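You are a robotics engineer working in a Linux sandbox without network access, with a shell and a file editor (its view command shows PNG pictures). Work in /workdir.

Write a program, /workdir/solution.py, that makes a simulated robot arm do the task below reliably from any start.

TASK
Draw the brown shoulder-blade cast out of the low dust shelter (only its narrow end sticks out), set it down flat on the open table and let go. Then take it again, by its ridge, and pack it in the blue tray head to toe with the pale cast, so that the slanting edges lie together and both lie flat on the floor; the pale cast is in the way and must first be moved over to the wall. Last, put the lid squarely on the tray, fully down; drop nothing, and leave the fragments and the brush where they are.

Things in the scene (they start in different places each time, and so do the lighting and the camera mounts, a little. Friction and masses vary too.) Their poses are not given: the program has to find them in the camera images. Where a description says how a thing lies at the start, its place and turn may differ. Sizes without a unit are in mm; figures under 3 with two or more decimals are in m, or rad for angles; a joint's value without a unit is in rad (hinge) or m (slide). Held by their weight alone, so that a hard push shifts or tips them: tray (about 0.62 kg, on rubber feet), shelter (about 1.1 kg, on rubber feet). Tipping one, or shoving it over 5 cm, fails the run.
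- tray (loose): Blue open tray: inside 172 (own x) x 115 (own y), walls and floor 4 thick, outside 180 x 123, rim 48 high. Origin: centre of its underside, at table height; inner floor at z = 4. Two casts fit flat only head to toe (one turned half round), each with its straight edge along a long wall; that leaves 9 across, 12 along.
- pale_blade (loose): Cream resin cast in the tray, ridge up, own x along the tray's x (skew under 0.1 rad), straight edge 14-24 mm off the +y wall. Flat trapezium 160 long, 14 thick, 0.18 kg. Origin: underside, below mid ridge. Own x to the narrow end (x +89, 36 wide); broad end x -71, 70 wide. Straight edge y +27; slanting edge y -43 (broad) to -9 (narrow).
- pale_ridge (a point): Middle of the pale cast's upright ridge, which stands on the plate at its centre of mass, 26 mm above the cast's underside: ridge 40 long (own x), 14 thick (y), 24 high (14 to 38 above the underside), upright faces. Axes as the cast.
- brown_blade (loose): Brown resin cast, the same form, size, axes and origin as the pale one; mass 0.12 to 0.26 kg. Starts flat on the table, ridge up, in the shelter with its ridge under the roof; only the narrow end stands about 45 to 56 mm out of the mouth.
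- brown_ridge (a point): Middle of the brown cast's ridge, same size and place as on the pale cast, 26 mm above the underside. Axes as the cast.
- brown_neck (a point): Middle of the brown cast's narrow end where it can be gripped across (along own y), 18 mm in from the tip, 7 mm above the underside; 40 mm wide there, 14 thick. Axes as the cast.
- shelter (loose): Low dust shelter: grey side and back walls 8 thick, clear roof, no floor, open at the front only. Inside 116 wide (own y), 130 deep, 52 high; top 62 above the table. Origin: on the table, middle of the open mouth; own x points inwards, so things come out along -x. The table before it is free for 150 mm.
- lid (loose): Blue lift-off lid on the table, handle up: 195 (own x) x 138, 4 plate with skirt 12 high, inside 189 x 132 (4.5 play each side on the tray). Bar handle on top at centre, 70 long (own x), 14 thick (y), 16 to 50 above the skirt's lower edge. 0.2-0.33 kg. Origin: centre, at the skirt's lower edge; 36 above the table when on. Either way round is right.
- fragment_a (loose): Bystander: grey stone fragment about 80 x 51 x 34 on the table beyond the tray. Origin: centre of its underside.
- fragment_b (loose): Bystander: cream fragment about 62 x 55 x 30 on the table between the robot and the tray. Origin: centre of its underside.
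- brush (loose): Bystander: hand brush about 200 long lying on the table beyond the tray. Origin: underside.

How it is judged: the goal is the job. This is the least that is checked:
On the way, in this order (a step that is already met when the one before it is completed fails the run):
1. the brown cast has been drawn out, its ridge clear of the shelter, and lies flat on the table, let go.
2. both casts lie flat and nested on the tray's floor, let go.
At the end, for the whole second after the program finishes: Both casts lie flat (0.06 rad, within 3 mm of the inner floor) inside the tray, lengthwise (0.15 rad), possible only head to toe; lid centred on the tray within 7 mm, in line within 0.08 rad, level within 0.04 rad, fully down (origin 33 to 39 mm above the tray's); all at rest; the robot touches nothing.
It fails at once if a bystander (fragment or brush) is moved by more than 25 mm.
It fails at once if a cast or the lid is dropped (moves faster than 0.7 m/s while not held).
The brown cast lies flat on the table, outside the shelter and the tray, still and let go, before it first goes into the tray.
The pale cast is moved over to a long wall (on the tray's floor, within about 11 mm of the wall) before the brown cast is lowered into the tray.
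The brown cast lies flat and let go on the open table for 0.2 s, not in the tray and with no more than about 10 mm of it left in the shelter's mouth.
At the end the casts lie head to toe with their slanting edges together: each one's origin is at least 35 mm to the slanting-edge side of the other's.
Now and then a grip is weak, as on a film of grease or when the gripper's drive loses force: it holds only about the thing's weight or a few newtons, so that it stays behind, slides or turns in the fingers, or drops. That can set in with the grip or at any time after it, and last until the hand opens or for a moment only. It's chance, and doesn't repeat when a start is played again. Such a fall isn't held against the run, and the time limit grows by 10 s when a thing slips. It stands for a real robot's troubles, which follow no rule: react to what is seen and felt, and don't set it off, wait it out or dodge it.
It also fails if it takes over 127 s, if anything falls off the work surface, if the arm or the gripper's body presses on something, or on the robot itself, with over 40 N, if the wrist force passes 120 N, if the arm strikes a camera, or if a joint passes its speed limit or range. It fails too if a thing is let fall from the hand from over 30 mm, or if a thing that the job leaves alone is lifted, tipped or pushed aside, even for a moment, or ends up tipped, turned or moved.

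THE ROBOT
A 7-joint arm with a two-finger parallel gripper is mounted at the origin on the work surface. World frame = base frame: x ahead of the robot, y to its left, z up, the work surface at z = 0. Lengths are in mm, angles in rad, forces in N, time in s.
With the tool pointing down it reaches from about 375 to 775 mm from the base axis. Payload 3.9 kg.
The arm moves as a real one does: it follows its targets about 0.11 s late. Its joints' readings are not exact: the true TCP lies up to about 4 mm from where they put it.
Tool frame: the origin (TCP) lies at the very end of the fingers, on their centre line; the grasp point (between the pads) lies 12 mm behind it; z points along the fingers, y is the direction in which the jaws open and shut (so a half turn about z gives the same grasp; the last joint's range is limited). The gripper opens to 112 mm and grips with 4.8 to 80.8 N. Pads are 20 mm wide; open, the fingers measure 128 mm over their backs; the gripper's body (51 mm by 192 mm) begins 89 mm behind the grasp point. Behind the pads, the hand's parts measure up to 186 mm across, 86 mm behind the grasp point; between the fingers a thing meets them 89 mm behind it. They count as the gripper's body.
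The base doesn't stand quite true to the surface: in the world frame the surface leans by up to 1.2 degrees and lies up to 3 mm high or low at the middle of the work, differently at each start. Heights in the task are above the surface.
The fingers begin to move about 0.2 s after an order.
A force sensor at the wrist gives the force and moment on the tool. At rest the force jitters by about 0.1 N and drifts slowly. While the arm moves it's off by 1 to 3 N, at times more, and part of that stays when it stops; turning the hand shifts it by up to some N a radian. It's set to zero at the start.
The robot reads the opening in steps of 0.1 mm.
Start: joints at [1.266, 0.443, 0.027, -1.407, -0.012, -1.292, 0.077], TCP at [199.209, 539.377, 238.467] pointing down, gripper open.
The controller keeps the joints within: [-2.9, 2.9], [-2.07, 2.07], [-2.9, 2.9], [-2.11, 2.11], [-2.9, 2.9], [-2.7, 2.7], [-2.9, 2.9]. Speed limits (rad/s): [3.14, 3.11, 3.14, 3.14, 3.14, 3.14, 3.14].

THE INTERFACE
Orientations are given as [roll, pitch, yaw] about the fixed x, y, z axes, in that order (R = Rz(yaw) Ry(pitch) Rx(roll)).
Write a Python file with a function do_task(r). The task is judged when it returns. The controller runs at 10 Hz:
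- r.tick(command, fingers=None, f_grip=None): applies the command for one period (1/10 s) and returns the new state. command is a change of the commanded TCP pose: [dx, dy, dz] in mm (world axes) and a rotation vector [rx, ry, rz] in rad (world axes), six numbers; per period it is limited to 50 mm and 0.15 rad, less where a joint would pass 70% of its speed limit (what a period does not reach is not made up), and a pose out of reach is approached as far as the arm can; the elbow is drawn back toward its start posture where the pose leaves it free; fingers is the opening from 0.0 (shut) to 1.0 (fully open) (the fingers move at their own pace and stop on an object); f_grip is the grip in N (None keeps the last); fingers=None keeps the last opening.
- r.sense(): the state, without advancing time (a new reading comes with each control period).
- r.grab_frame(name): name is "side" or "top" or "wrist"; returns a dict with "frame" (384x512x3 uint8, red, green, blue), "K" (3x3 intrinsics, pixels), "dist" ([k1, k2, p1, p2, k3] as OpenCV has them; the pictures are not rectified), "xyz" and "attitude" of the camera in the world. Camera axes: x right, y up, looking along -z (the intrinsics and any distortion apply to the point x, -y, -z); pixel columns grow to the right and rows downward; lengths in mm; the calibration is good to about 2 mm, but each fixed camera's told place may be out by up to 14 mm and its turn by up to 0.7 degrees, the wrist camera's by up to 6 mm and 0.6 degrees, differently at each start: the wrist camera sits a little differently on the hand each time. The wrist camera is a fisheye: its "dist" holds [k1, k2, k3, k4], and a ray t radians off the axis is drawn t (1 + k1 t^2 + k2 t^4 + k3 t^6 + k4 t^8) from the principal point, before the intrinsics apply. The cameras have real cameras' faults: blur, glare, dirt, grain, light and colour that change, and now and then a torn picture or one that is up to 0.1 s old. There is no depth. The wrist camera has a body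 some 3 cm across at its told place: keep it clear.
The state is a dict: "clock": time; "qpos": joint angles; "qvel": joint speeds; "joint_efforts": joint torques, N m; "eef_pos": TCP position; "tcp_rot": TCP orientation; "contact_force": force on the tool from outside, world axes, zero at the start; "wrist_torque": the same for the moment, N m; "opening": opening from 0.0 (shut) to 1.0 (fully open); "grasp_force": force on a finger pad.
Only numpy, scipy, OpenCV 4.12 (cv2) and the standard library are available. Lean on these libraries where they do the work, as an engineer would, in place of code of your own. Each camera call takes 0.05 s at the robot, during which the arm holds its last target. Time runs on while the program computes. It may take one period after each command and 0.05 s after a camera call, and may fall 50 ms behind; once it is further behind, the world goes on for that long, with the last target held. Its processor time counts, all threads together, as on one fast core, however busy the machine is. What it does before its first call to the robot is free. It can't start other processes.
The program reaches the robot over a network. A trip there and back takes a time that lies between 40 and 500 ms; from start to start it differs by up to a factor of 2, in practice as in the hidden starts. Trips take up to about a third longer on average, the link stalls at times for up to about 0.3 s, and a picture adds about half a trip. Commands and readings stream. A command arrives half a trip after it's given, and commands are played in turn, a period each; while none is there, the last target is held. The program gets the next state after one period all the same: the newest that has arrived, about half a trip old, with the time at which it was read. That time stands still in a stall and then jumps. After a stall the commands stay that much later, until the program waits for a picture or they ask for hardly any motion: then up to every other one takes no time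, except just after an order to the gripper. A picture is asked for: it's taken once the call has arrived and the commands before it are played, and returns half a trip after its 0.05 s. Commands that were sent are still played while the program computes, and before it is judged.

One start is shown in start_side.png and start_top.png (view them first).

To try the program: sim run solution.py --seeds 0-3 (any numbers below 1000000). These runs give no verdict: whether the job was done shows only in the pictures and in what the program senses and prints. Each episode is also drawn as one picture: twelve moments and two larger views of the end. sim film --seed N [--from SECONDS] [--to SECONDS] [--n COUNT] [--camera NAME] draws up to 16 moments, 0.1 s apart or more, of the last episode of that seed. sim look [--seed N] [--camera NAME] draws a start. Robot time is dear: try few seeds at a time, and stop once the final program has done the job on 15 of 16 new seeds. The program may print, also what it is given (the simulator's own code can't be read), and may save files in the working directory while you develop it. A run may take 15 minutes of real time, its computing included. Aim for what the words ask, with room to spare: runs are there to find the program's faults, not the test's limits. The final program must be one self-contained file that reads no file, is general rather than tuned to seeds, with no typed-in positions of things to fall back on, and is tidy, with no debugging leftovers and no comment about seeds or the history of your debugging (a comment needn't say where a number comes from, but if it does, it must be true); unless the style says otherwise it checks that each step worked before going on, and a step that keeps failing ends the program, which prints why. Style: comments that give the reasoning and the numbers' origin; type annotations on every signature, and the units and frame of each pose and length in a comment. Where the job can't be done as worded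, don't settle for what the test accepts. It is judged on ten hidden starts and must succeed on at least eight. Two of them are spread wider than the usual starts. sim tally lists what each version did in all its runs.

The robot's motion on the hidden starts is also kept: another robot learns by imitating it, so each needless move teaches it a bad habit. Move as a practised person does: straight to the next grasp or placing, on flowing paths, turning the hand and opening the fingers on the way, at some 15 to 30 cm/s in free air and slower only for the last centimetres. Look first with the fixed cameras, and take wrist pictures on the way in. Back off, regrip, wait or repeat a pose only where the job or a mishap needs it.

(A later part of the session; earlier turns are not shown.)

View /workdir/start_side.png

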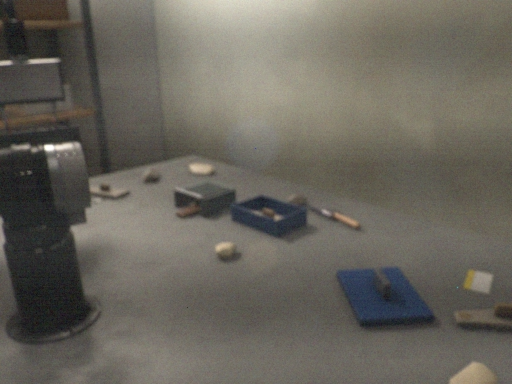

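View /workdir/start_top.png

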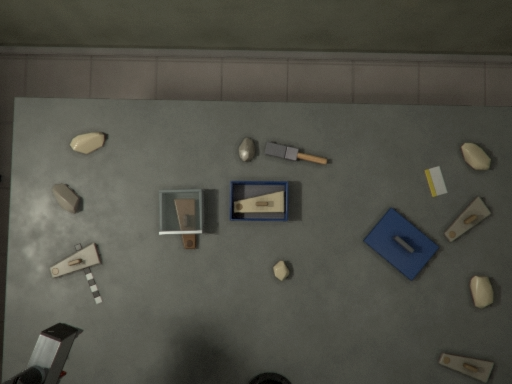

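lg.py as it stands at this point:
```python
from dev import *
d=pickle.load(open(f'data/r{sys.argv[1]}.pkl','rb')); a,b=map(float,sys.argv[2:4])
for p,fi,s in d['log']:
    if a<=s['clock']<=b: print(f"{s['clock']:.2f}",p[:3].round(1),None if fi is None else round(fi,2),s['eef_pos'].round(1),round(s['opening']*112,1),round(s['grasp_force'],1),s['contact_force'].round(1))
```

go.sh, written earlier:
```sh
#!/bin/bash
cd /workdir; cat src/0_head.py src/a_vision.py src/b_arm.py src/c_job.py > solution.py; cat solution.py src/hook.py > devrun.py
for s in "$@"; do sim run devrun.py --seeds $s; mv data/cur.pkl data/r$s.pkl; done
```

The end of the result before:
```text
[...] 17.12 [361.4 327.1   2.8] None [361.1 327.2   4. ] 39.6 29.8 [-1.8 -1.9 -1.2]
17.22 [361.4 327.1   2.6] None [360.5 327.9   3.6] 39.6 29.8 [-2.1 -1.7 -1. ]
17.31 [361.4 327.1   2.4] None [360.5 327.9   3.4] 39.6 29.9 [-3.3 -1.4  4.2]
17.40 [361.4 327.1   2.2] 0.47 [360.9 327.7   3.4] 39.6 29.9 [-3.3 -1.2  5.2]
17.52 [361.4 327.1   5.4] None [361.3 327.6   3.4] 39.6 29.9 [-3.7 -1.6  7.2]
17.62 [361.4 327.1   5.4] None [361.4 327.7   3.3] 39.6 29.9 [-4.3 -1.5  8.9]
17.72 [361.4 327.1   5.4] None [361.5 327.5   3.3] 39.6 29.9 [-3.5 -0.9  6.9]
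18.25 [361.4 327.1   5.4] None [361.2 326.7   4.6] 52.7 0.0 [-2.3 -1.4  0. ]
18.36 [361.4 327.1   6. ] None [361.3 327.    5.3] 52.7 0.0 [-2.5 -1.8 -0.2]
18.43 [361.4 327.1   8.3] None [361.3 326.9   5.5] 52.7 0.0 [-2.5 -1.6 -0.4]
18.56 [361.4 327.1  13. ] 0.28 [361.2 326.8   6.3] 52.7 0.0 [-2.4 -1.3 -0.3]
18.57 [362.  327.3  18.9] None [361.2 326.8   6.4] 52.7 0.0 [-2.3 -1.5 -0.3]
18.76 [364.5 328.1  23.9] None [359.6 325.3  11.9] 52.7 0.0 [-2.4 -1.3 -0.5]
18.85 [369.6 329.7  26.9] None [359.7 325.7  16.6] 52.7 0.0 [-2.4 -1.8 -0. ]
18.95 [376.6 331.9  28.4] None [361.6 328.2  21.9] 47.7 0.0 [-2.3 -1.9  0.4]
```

```bash
cd /workdir && sim run solution.py --seeds 1010-1015 | tee run_c.txt
```

```text
seed 1010: ran (42.63 s, 0.66 s of it while the program computed)
  peaks (forces smoothed over 0.04 s; joint_speed as a share of its limit): {'wrist_N': 18.78, 'joint_speed': 0.42}
  printed:
      0.7 s  calibrating the wrist camera: done
      0.7 s  finding the things: done
      4.4 s  measuring the tray: done
      9.6 s  moving the pale cast to the wall: done
     18.7 s  drawing the brown cast out: done
     29.6 s  packing the brown cast: done
     40.3 s  putting the lid on: done
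seed 1011: ran (42.12 s, 0.76 s of it while the program computed)
  peaks (forces smoothed over 0.04 s; joint_speed as a share of its limit): {'wrist_N': 32.33, 'joint_speed': 0.5}
  printed:
      0.7 s  calibrating the wrist camera: done
      0.7 s  finding the things: done
      4.7 s  measuring the tray: done
     10.3 s  moving the pale cast to the wall: done
     19.0 s  drawing the brown cast out: done
     29.8 s  packing the brown cast: done
     39.8 s  putting the lid on: done
seed 1012: ran (45.25 s, 0.68 s of it while the program computed)
  peaks (forces smoothed over 0.04 s; joint_speed as a share of its limit): {'wrist_N': 24.82, 'joint_speed': 0.45}
  printed:
      0.9 s  calibrating the wrist camera: done
      0.9 s  finding the things: done
      4.9 s  measuring the tray: done
     10.3 s  moving the pale cast to the wall: done
     19.7 s  drawing the brown cast out: done
     31.6 s  packing the brown cast: done
     42.8 s  putting the lid on: done
seed 1013: ran (53.71 s, 1.08 s of it while the program computed)
  peaks (forces smoothed over 0.04 s; joint_speed as a share of its limit): {'wrist_N': 20.13, 'joint_speed': 0.39}
  printed:
      0.6 s  calibrating the wrist camera: done
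      0.6 s  finding the things: done
      4.6 s  measuring the tray: done
      9.4 s  moving the pale cast to the wall: done
     17.3 s  drawing the brown cast out: 8 mm of it are still inside
     23.6 s  drawing the brown cast out: 7 mm of it are still inside
     29.9 s  drawing the brown cast out: done
     40.1 s  packing the brown cast: done
     51.4 s  putting the lid on: done
seed 1014: ran (43.82 s, 0.62 s of it while the program computed)
  peaks (forces smoothed over 0.04 s; joint_speed as a share of its limit): {'wrist_N': 21.41, 'joint_speed': 0.47}
  printed:
      0.6 s  calibrating the wrist camera: done
      0.6 s  finding the things: done
      4.7 s  measuring the tray: done
      9.8 s  moving the pale cast to the wall: done
     18.9 s  drawing the brown cast out: done
     29.8 s  packing the brown cast: done
     41.5 s  putting the lid on: done
seed 1015: ran (45.1 s, 0.69 s of it while the program computed)
  peaks (forces smoothed over 0.04 s; joint_speed as a share of its limit): {'wrist_N': 24.76, 'joint_speed': 0.32}
  printed:
      0.8 s  calibrating the wrist camera: done
      0.8 s  finding the things: done
      5.1 s  measuring the tray: done
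     10.5 s  moving the pale cast to the wall: done
     19.8 s  drawing the brown cast out: done
     30.3 s  packing the brown cast: done
     42.7 s  putting the lid on: done
seed 1010 drawn, picture: /workdir/pics/film_60_1010.png
seed 1011 drawn, picture: /workdir/pics/film_60_1011.png
seed 1012 drawn, picture: /workdir/pics/film_60_1012.png
seed 1013 drawn, picture: /workdir/pics/film_60_1013.png
seed 1014 drawn, picture: /workdir/pics/film_60_1014.png
seed 1015 drawn, picture: /workdir/pics/film_60_1015.png
6 run
```

```bash
cd /workdir && sim film --seed 1013 --from 12.5 --to 30.5 --n 16 --camera wrist; sim film --seed 1013 --from 14 --to 18.5 --n 16 --camera side; cp pics/film_60_1013.png pics/keep1013.png; ./go.sh 1013
```

```text
picture: /workdir/pics/part_2_1013.png
picture: /workdir/pics/part_3_1013.png
seed 1013: ran (40.57 s, 0.64 s of it while the program computed)
  peaks (forces smoothed over 0.04 s; joint_speed as a share of its limit): {'wrist_N': 28.6, 'joint_speed': 0.39}
  printed:
       fit hand:0.93 [ 73.464   8.905 189.282   0.001   0.241  -1.565] tbl [0. 0. 0.]
      0.6 s  calibrating the wrist camera: done
      0.6 s  finding the things: done
       fit tray:1.00 [71.221 15.728 -0.033  0.     0.     1.535] pale:1.00 [-8.257 13.991  3.965  0.    -0.     0.064] tbl [-1.482  0.002  0.003]
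      4.4 s  measuring the tray: done
       set_down True read-target [0.274 1.835 0.236] cmd -1.6 F [-1.8 -1.8 -1.8 -1.4 -1.6  2.1] gap 13.8 grip 30.0
       fit pale:1.00 [-10.434  27.972   3.988   0.      0.      0.005] tray:1.00 [71.328 15.553 -0.035  0.     0.     1.535] tbl [-1.551  0.002  0.003]
      9.6 s  moving the pale cast to the wall: done
       fit brown:0.94 [   1.248 -248.923   -0.04     0.       0.      -3.062] tbl [-2.067  0.009  0.004]
       set_down True read-target [ 0.334 -0.287  0.905] cmd -1.2 F [-1.1 -1.2 -1.1 -0.7 -0.9  8.2] gap 39.5 grip 29.8
       fit brown:0.96 [-109.059 -251.94     0.001   -0.       0.      -3.077] tbl [-1.987  0.009  0.006]
     17.5 s  drawing the brown cast out: done
       fit tray:0.99 [70.676 15.705 -0.004 -0.     0.     1.535] brown:0.95 [ -1.066  -0.217 -19.902   0.      0.001  -3.139] tbl [-1.884  0.009  0.007]
       set_down True read-target [0.219 0.277 0.097] cmd -1.4 F [-1.4 -1.8 -1.1 -0.9  0.1  1. ] gap 13.8 grip 30.0
       fit brown:0.85 [  9.07  -27.597   1.78   -0.      0.014  -3.147] tray:1.00 [71.034 15.955 -0.013 -0.     0.     1.534] tbl [-2.096  0.008  0.007]
     27.7 s  packing the brown cast: done
       fit lid:0.97 [ 18.308 383.053   0.003  -0.      0.      0.334] tbl [-2.021  0.009  0.01 ]
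       fit lid:1.00 [  0.624   0.055 -24.437  -0.001   0.01    0.003] tbl [-2.003  0.009  0.01 ]
       set_down True read-target [0.372 0.078 3.091] cmd 0.0 F [-2.1 -2.1 -2.1 -2.2  0.2  2.2] gap 13.8 grip 30.0
       fit lid:0.98 [ 0.98   0.292 36.339  0.005 -0.009  0.   ] tbl [-1.886  0.01   0.01 ]
     38.3 s  putting the lid on: done
seed 1013 drawn, picture: /workdir/pics/film_61_1013.png
1 run
```

View /workdir/pics/part_2_1013.png

View /workdir/pics/part_3_1013.png

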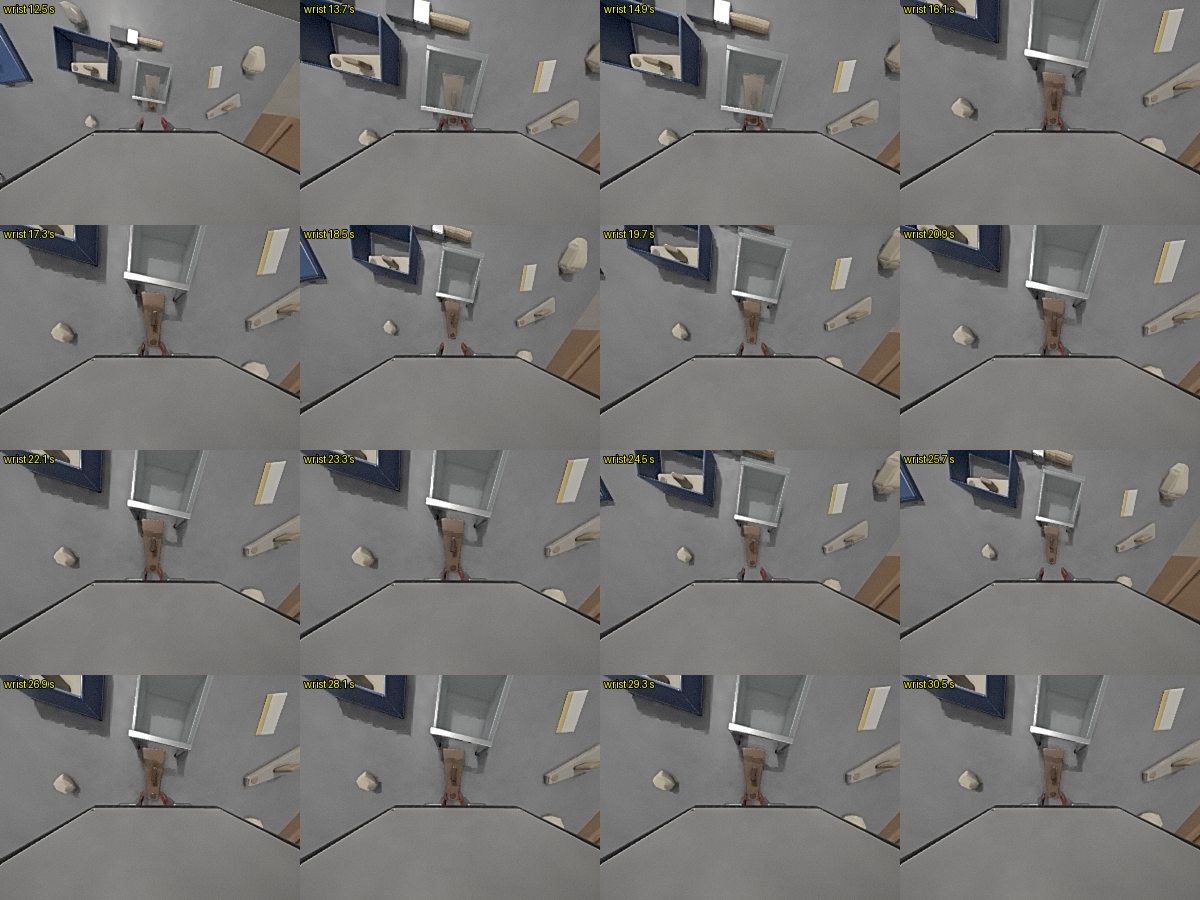

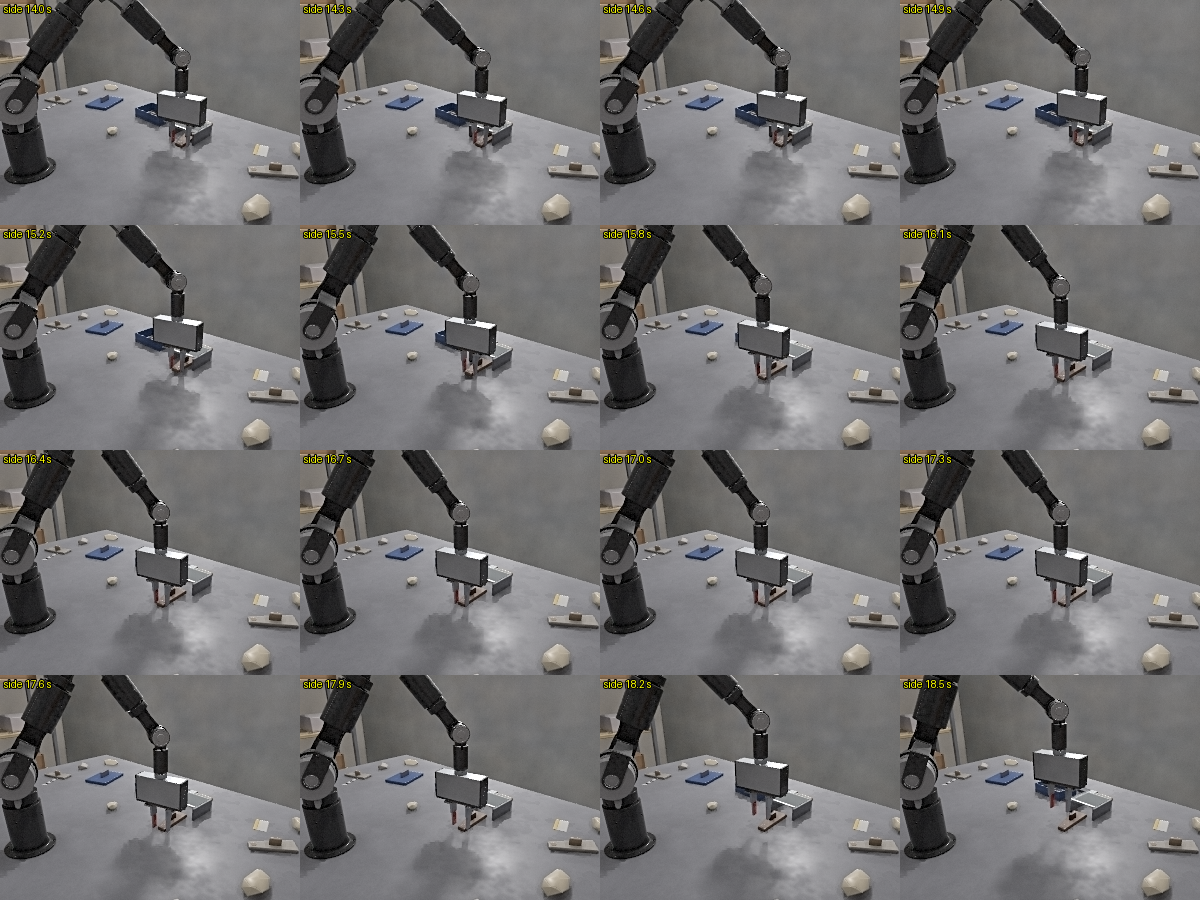

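```bash
cd /workdir && python3 - <<'E'
import cv2,numpy as np
rows=[]
for f in ('pics/part_2_1013.png','pics/part_1_1004.png'):
    im=cv2.imread(f); t=[]
    for i in range(16):
        r,c=divmod(i,4); x=im[r*225+55:r*225+140,c*300+130:c*300+180]
        x=cv2.resize(x,None,fx=3.6,fy=3.6,interpolation=cv2.INTER_CUBIC)
        for y in range(0,300,36): x[y,:12]=(0,255,255)
        lab=cv2.resize(im[r*225:r*225+14,c*300:c*300+70],(180,30))
        t.append(np.vstack([lab,x]))
    rows+= [np.hstack(t[:8]),np.hstack(t[8:])]
cv2.imwrite('pics/z.png',np.vstack(rows))
E
python3 lg.py 1013 13.6 18
```

View /workdir/pics/z.png

```text
13.65 [ 506.1 -261.6    3.3] None [ 507.  -261.7   10.7] 60.0 0.0 [4.3 0.6 0.1]
13.73 [ 506.1 -261.6    2.1] None [ 506.6 -261.6    7.4] 60.0 0.0 [ 4.3  1.  -0.1]
13.84 [ 506.1 -261.6    1.9] 0.0 [ 506.4 -261.5    4.6] 60.0 0.0 [4.4 0.4 0.1]
13.95 [ 506.1 -261.6    1.9] None [ 506.4 -261.4    3.1] 60.0 0.0 [ 4.1  0.3 -0.2]
14.05 [ 506.1 -261.6    1.9] None [ 506.2 -261.3    2.3] 60.0 0.0 [ 4.3  0.6 -0. ]
14.13 [ 506.1 -261.6    1.9] None [ 505.9 -261.2    1.7] 60.0 0.0 [ 4.2  0.5 -0. ]
14.25 [ 506.1 -261.6    2.1] None [ 505.5 -261.1    0.9] 54.1 0.0 [4.3 0.6 0. ]
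14.34 [ 506.1 -261.6    2.4] None [ 505.2 -260.9    0.4] 43.4 0.0 [ 4.4  0.7 -0. ]
14.45 [ 506.1 -261.6    2.6] None [ 505.3 -261.1    0.3] 39.5 29.8 [4.6 0.7 3.6]
14.55 [ 506.1 -261.6    2.9] None [ 505.2 -261.     0.3] 39.5 29.8 [ 4.3  0.3 -0.8]
14.65 [ 506.1 -261.6    3.1] None [ 505.  -260.8    0.8] 39.5 29.8 [ 3.8  0.8 -1.4]
14.74 [ 506.1 -261.6    4.1] None [ 505.3 -260.9    1.8] 39.5 29.8 [ 4.   0.4 -1.3]
14.83 [ 504.9 -261.6    5.8] None [ 505.8 -261.1    2.8] 39.5 29.8 [ 4.3  0.4 -1. ]
14.95 [ 500.2 -261.7    7.5] None [ 506.3 -261.3    4.2] 39.5 29.8 [ 4.1  0.4 -1.9]
15.04 [ 490.8 -261.9    8.3] None [ 505.8 -261.5    5.7] 39.5 29.8 [ 5.   0.4 -1.5]
15.15 [ 478.  -262.1    8.3] None [ 500.4 -261.1    7.5] 39.5 29.8 [ 5.   1.1 -1.7]
15.24 [ 463.9 -262.4    8.1] None [ 492.6 -261.     8.4] 39.5 29.8 [ 4.   1.4 -1.6]
15.34 [ 449.9 -262.7    7.8] None [ 481.1 -261.     8.8] 39.5 29.8 [ 4.6  0.5 -1.4]
15.45 [ 435.8 -263.     7.5] None [ 466.6 -260.7    8.6] 39.5 29.8 [ 3.9  0.4 -1.3]
15.55 [ 421.8 -263.2    7.2] None [ 453.1 -260.5    8.4] 39.5 29.8 [ 4.8 -0.2 -2.3]
15.65 [ 408.9 -263.5    6.8] None [ 439.5 -260.5    8. ] 39.5 29.8 [ 4.3  1.3 -1.2]
15.74 [ 399.5 -263.7    6. ] None [ 426.6 -260.8    7.8] 39.5 29.8 [ 3.9  0.6 -1.6]
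15.84 [ 394.8 -263.8    4.6] None [ 413.4 -261.2    7.5] 39.5 29.8 [ 4.1  1.1 -1.2]
15.93 [ 393.7 -263.8    2.9] None [ 403.8 -261.9    7.1] 39.5 29.8 [ 3.8  0.8 -1.9]
16.04 [ 393.7 -263.8    1.5] None [ 396.7 -262.9    5.8] 39.5 29.8 [ 4.2  0.3 -1.2]
16.15 [ 393.7 -263.8    0.9] None [ 394.7 -263.4    4.6] 39.5 29.8 [ 4.2  0.5 -1.4]
16.25 [ 393.7 -263.8    0.7] None [ 395.  -263.8    4.3] 39.5 29.8 [ 3.9  0.5 -1.1]
16.35 [ 393.7 -263.8    0.5] None [ 395.3 -264.1    4.2] 39.5 29.8 [ 4.2  0.5 -1.2]
16.45 [ 393.7 -263.8    0.3] None [ 395.3 -264.2    3.9] 39.5 29.8 [ 4.3  0.6 -1.1]
16.54 [ 393.7 -263.8    0.1] None [ 394.8 -264.2    3. ] 39.5 29.8 [ 4.6  0.3 -0.7]
16.65 [ 393.7 -263.8   -0.1] None [ 394.1 -264.1    1.9] 39.5 29.8 [ 4.6  0.3 -0.9]
16.75 [ 393.7 -263.8   -0.3] None [ 394.  -264.1    1.6] 39.5 29.8 [5.6 1.5 8.2]
16.85 [ 393.7 -263.8   -0.5] 0.47 [ 394.  -264.2    1.6] 39.5 29.8 [4.9 2.  8.6]
16.95 [ 393.7 -263.8    3.6] None [ 394.  -264.3    1.6] 39.5 29.8 [4.3 1.7 8.7]
17.05 [ 393.7 -263.8    3.6] None [ 394.  -264.4    1.6] 39.5 29.8 [4.5 1.3 8.2]
17.15 [ 393.7 -263.8    3.6] None [ 394.  -264.4    1.6] 39.5 29.8 [4.8 1.1 7.9]
17.65 [ 393.7 -263.8    3.6] None [ 392.5 -263.7    3.2] 52.5 0.0 [4.3 0.5 0. ]
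17.75 [ 393.7 -263.8    4.1] None [ 392.7 -263.8    3.7] 52.5 0.0 [4.2 0.4 0. ]
17.85 [ 393.7 -263.8    6.3] None [ 392.7 -263.9    4. ] 52.5 0.0 [ 4.3  0.5 -0. ]
17.93 [ 393.7 -263.8   10.6] 0.28 [ 392.8 -263.5    4.5] 52.5 0.0 [4.2 0.5 0. ]
```

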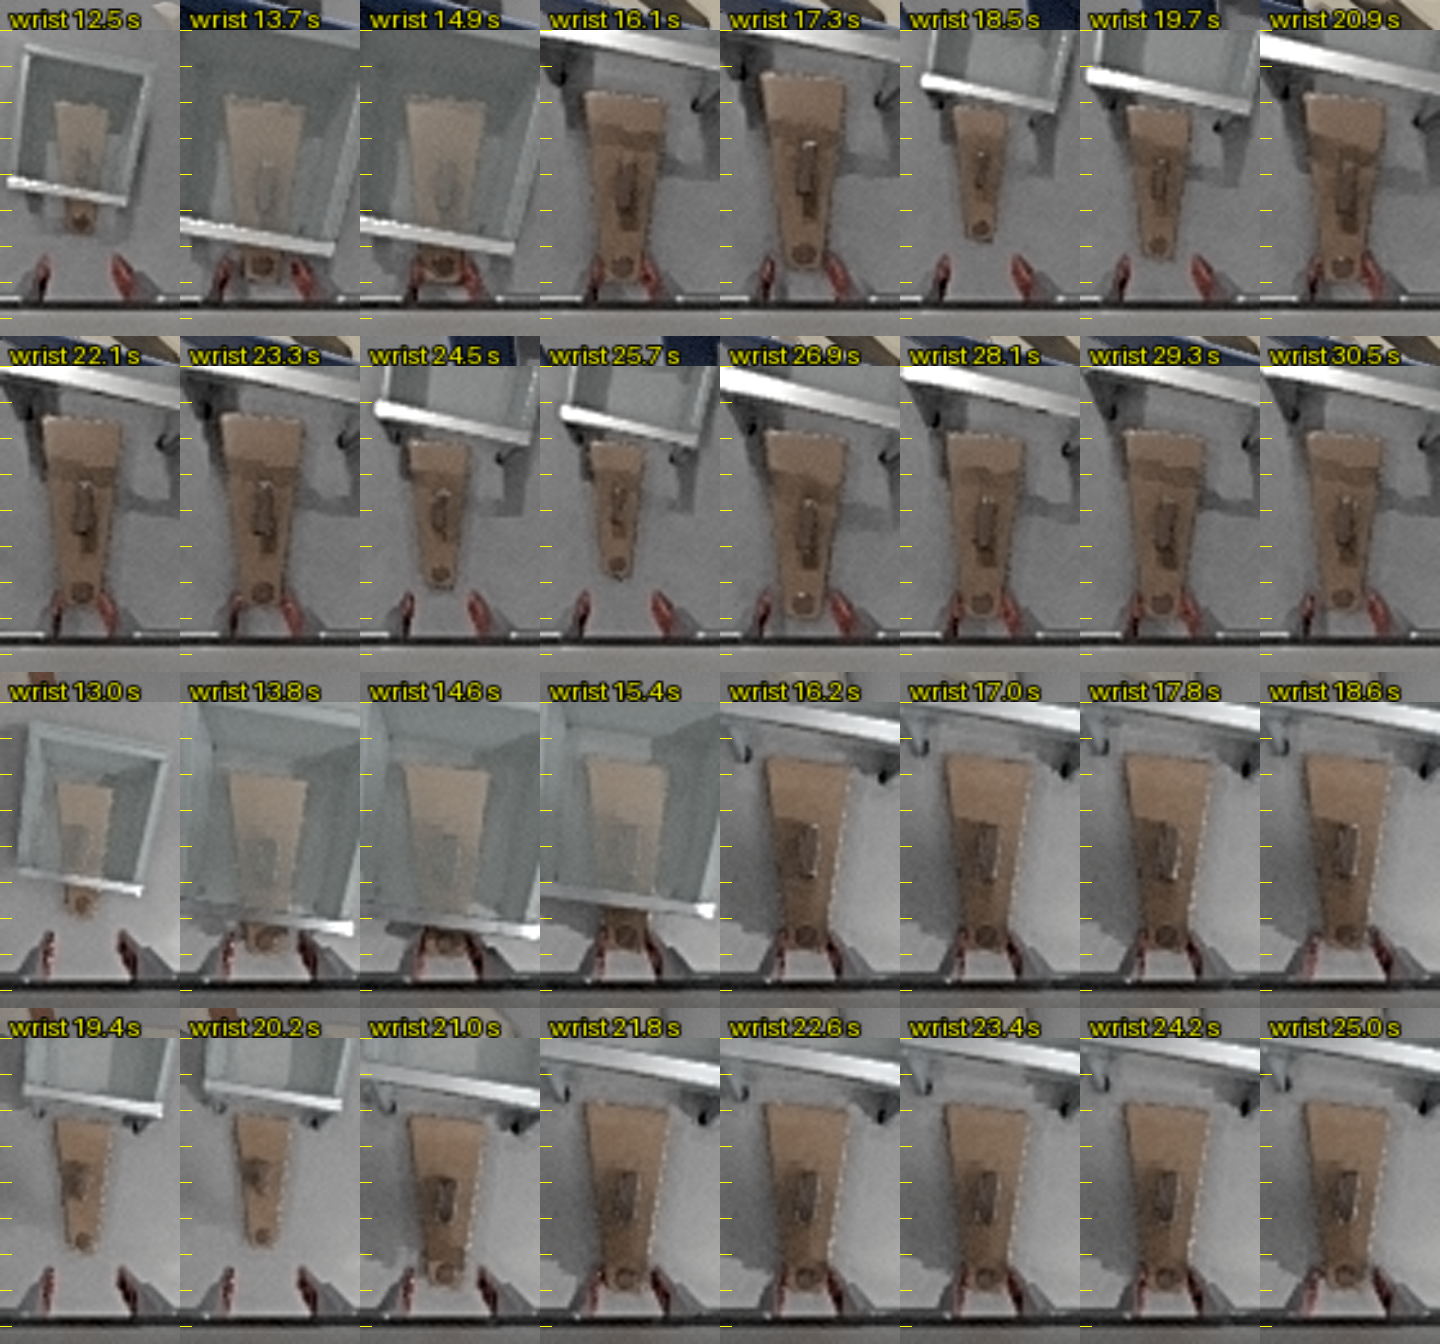

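```bash
cd /workdir && cat > sheet.py <<'E'
import cv2,numpy as np,subprocess,re
T={1000:(29.0,41.7),1001:(31.4,45.2),1002:(29.0,43.3),1003:(32.6,47.9),1004:(28.7,41.9),1005:(33.6,47.2),1006:(30.7,43.4),1007:(29.7,42.8),1008:(31.9,45.4),1009:(32.0,45.9),1010:(29.6,42.6),1011:(29.8,42.1),1012:(31.6,45.2),1013:(27.7,40.5),1014:(29.8,43.8),1015:(30.3,45.1)}
def film(s,a,b,cam):
    o=subprocess.run(f'sim film --seed {s} --from {a} --to {b} --n 2 --camera {cam}',shell=True,capture_output=True,text=True).stdout
    im=cv2.imread(re.search(r'/workdir\S+png',o).group(0)); return im[:,:600],im[:,600:]
import pickle
D={}
for s,(p,e) in T.items():
    D[s]=dict(w=film(s,p+0.2,e,'wrist'),t=film(s,0,e,'top'),s=film(s,0,e,'side'))
pickle.dump(D,open('data/sheet.pkl','wb'))
E
python3 sheet.py && python3 - <<'E'
import cv2,numpy as np,pickle
D=pickle.load(open('/workdir/data/sheet.pkl','rb'))
t=[]
for s,d in D.items():
    a=cv2.resize(d['w'][0][160:275,235:365],None,fx=1.5,fy=1.5,interpolation=cv2.INTER_CUBIC)
    im=d['s'][1].astype(int); m=((im[...,0]-im[...,2])>35).astype(np.uint8); m[:140]=0
    n,l,st,c=cv2.connectedComponentsWithStats(m); k=1+st[1:,4].argmax(); x,y=c[k].astype(int)
    b=cv2.resize(d['s'][1][y-50:y+36,x-48:x+48],(195,a.shape[0]),interpolation=cv2.INTER_CUBIC)
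    z=np.hstack([a,b]); cv2.putText(z,str(s),(3,14),0,.5,(0,255,255),1); t.append(z)
cv2.imwrite('/workdir/pics/z.png',np.vstack([np.hstack(t[i:i+4]) for i in range(0,16,4)]))
t=[]
for s,d in D.items():
    a,b=(cv2.cvtColor(x,cv2.COLOR_BGR2GRAY)[90:380,90:510].astype(np.float32) for x in d['t'])
    b*=np.median(a)/np.median(b)
    z=np.clip(np.dstack([b,b,a]),0,255).astype(np.uint8); cv2.putText(z,str(s),(3,14),0,.5,(0,255,255),1); t.append(z)
cv2.imwrite('/workdir/pics/z2.png',np.vstack([np.hstack(t[i:i+4]) for i in range(0,16,4)]))
E
```

```text
Traceback (most recent call last):
  File "<stdin>", line 7, in <module>
ValueError: attempt to get argmax of an empty sequence
```

```bash
cd /workdir && python3 - <<'E'
import cv2,numpy as np,pickle
D=pickle.load(open('/workdir/data/sheet.pkl','rb'))
t=[]
for s,d in D.items():
    a=cv2.resize(d['w'][0][160:275,235:365],None,fx=1.5,fy=1.5,interpolation=cv2.INTER_CUBIC)
    im=d['s'][1].astype(int); q=(im[...,0]-im[...,2]).astype(np.float32); q[:140]=0
    _,_,_,(x,y)=cv2.minMaxLoc(cv2.blur(q,(41,27)))
    b=cv2.resize(d['s'][1][y-50:y+36,x-48:x+48],(195,a.shape[0]),interpolation=cv2.INTER_CUBIC)
    z=np.hstack([a,b]); cv2.putText(z,str(s),(3,14),0,.5,(0,255,255),1); t.append(z)
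cv2.imwrite('/workdir/pics/z.png',np.vstack([np.hstack(t[i:i+4]) for i in range(0,16,4)]))
t=[]
for s,d in D.items():
    a,b=(cv2.cvtColor(x,cv2.COLOR_BGR2GRAY)[90:380,90:510].astype(np.float32) for x in d['t'])
    b*=np.median(a)/np.median(b)
    z=np.ascontiguousarray(np.clip(np.dstack([b,b,a]),0,255).astype(np.uint8)); cv2.putText(z,str(s),(3,14),0,.5,(0,255,255),1); t.append(z)
cv2.imwrite('/workdir/pics/z2.png',np.vstack([np.hstack(t[i:i+4]) for i in range(0,16,4)]))
E
```

View /workdir/pics/z.png

View /workdir/pics/z2.png

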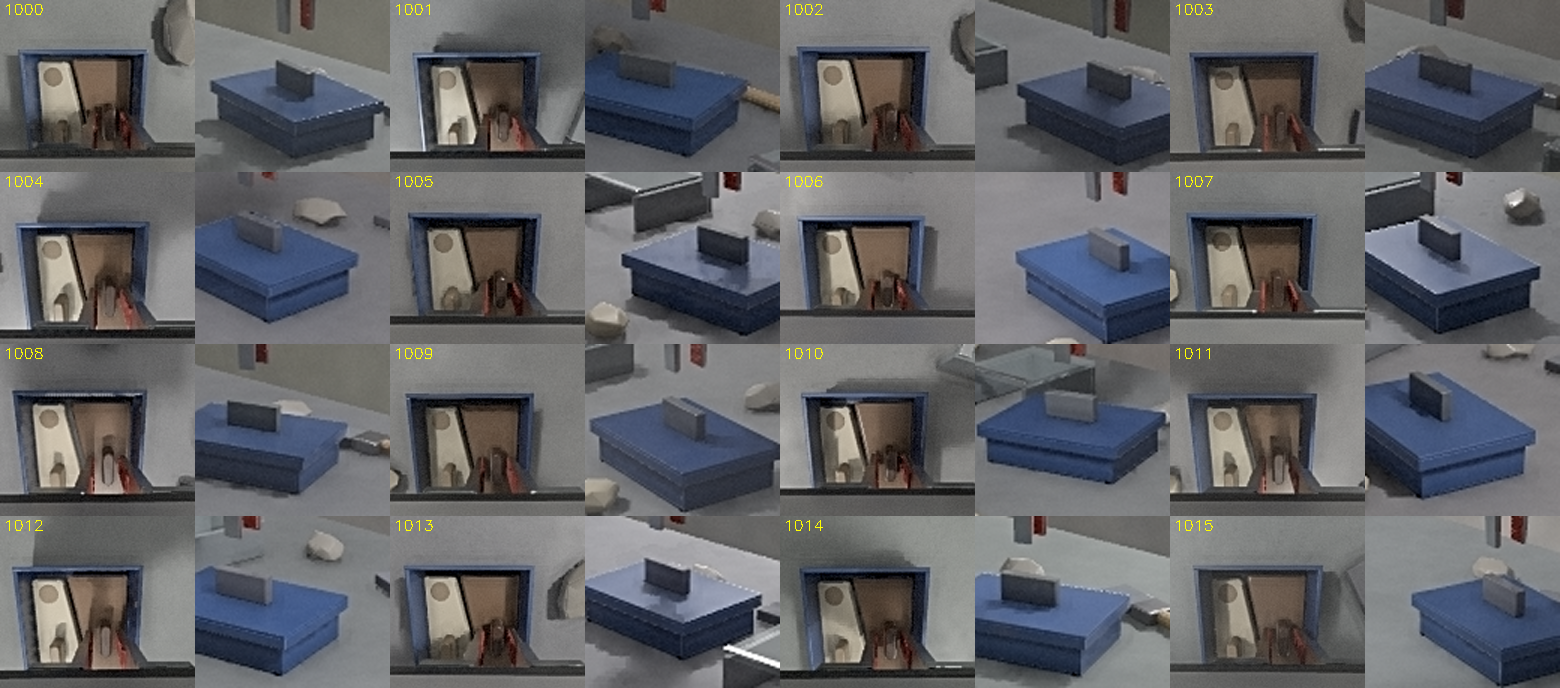

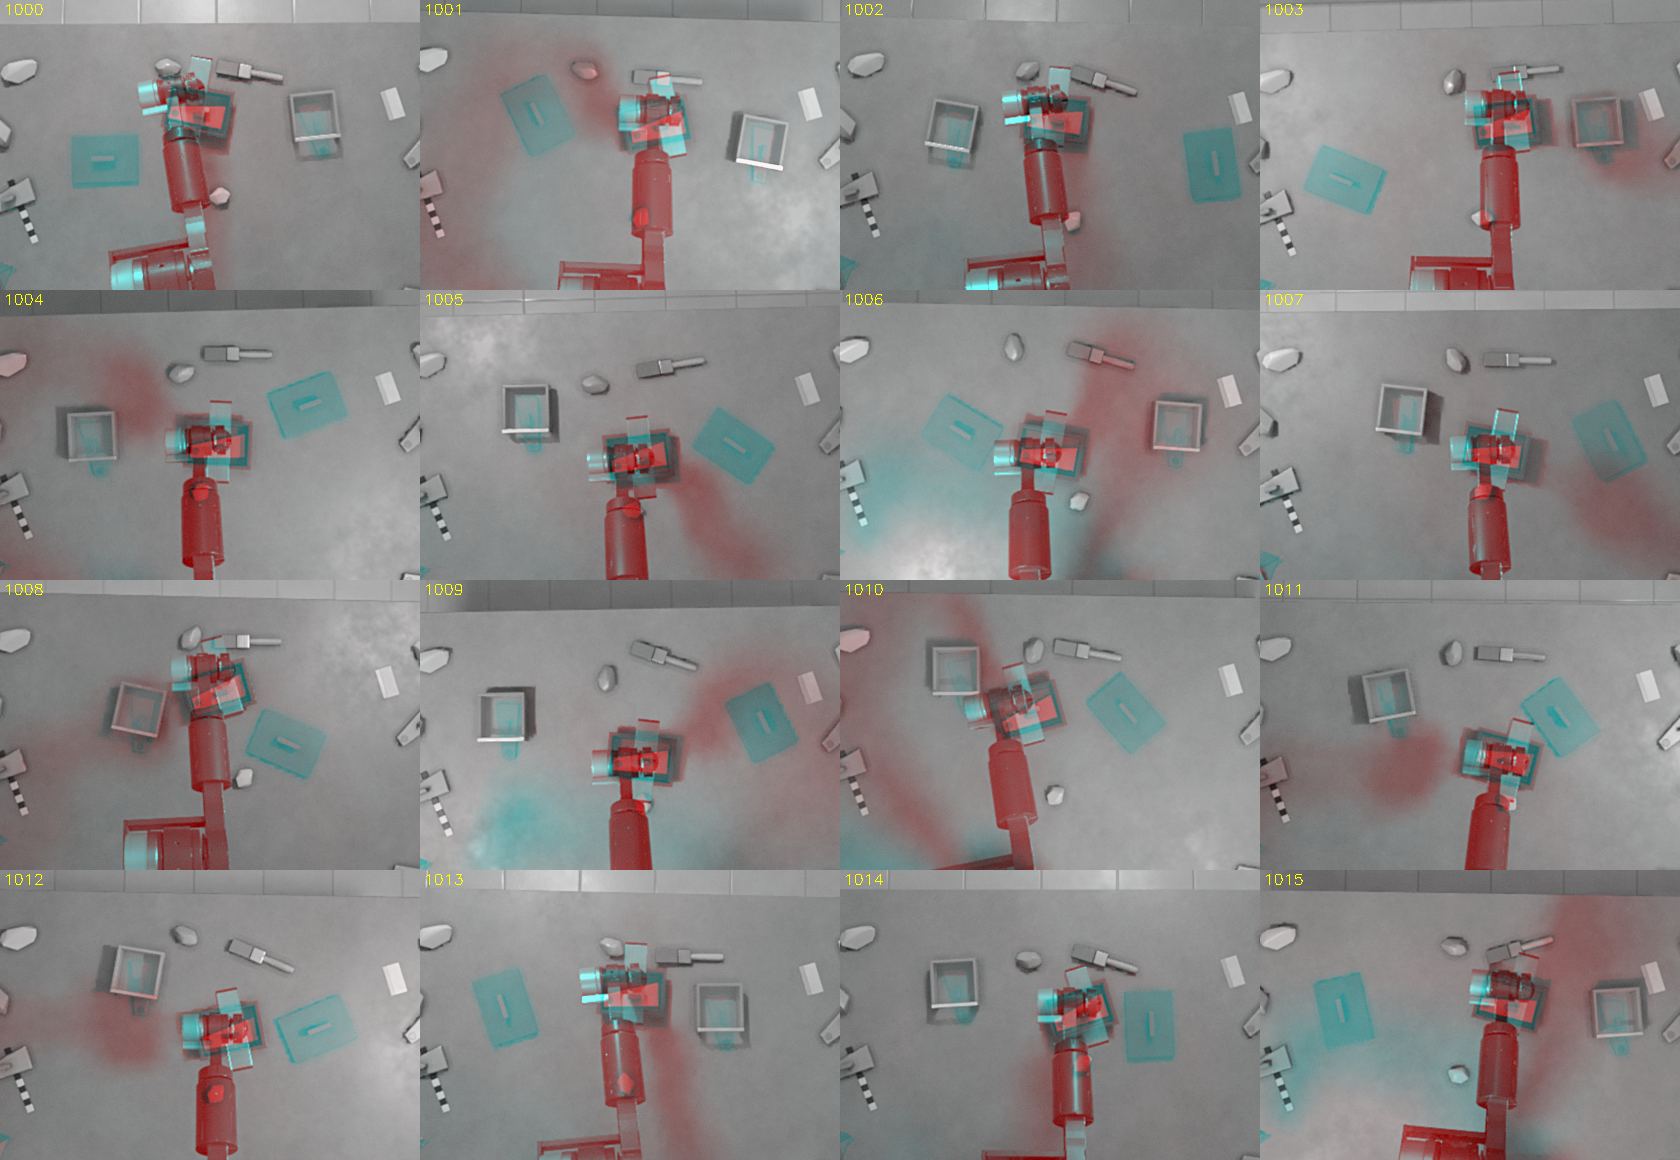

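```bash
cd /workdir && python3 - <<'E'
import cv2,numpy as np,pickle,ast
D=pickle.load(open('/workdir/data/sheet.pkl','rb'))
t=[]
for s,d in D.items():
    a,b=(cv2.cvtColor(x,cv2.COLOR_BGR2GRAY)[160:340,140:520].astype(np.float32) for x in d['s'])
    b*=np.median(a)/np.median(b)
    z=np.ascontiguousarray(np.clip(np.dstack([b,b,a]),0,255).astype(np.uint8)); cv2.putText(z,str(s),(3,14),0,.5,(0,255,255),1); t.append(z)
rows=[np.hstack(t[i:i+4]) for i in range(0,16,4)]
e=[]
for f in ('pics/film_53_1004.png','pics/keep1013.png'):
    im=cv2.imread(f); e+=[cv2.resize(im[450:675,900:1200],(380,285)),im[735:1020,110:490]]
cv2.imwrite('pics/z.png',np.vstack(rows+[np.hstack(e)]))
src=open('solution.py').read()
for n in ast.walk(ast.parse(src)):
    if isinstance(n,ast.FunctionDef):
        a=n.args; al=a.args+a.kwonlyargs+([a.vararg] if a.vararg else [])
        if n.returns is None or any(x.annotation is None and x.arg!='self' for x in al): print('unannotated',n.name)
E
grep -n -i -E "seed|debug|todo|open\(|pickle" solution.py; python3 -m pyflakes solution.py 2>&1 | head; sim tally | tail -12
```

View /workdir/pics/z.png

```text
version 3, p2.py: 2 runs, on seeds 0,6; peak wrist force 40 N, highest fall 0 mm, largest shift of a thing to be left alone 0 mm
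version 4, devrun.py: 1 runs, on seeds 0; peak wrist force 22 N, highest fall 1 mm, largest shift of a thing to be left alone 0 mm
version 5, devrun.py: 1 runs, on seeds 0; peak wrist force 32 N, highest fall 0 mm, largest shift of a thing to be left alone 0 mm
version 6, p3.py: 1 runs, on seeds 3; peak wrist force 1 N, highest fall 0 mm, largest shift of a thing to be left alone 0 mm
version 7, devrun.py: 3 runs, on seeds 1,6,18; peak wrist force 41 N, highest fall 0 mm, largest shift of a thing to be left alone 0 mm
version 8, devrun.py: 4 runs, on seeds 5,9,11,18; peak wrist force 57 N, highest fall 0 mm, largest shift of a thing to be left alone 0 mm
version 9, devrun.py: 1 runs, on seeds 5; peak wrist force 42 N, highest fall 18 mm, largest shift of a thing to be left alone 0 mm
version 10, devrun.py: 1 runs, on seeds 2; peak wrist force 28 N, highest fall 0 mm, largest shift of a thing to be left alone 0 mm
version 11, devrun.py: 3 runs, on seeds 2,150,156; peak wrist force 44 N, highest fall 18 mm, largest shift of a thing to be left alone 0 mm
version 12, devrun.py: 2 runs, on seeds 3-4; peak wrist force 71 N, highest fall 26 mm, largest shift of a thing to be left alone 0 mm
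version 13, solution.py as it stands: 16 runs, on seeds 1000-1015; peak wrist force 32 N, highest fall 0 mm, largest shift of a thing to be left alone 0 mm
version 14, devrun.py: 2 runs, on seeds 1004,1013; peak wrist force 29 N, highest fall 0 mm, largest shift of a thing to be left alone 0 mm
```

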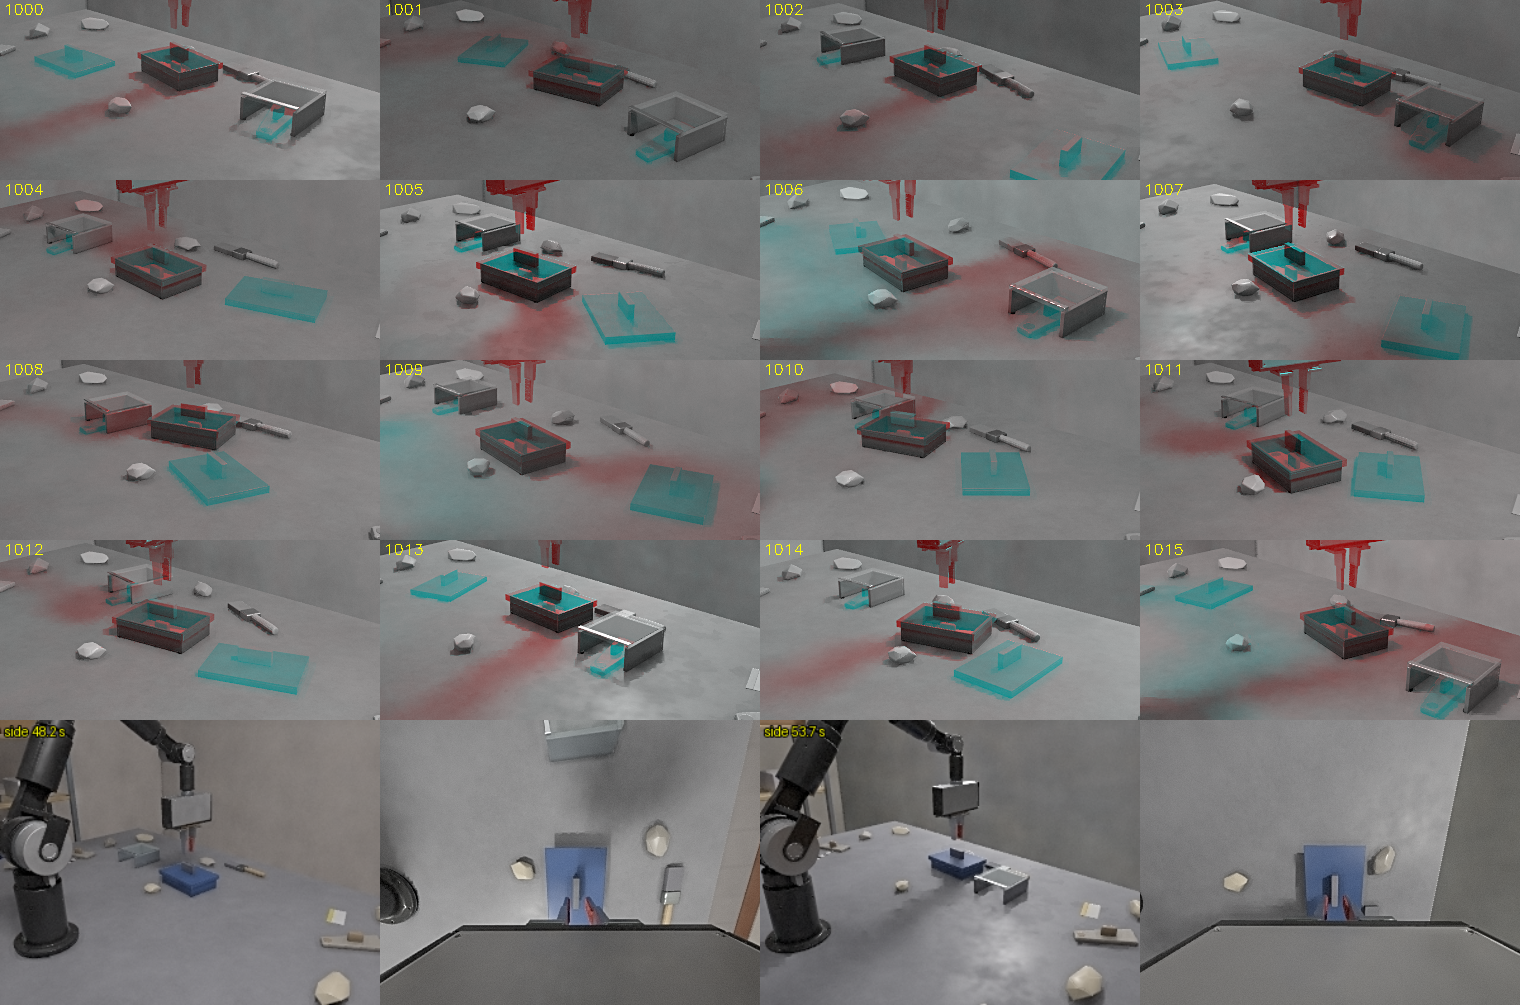

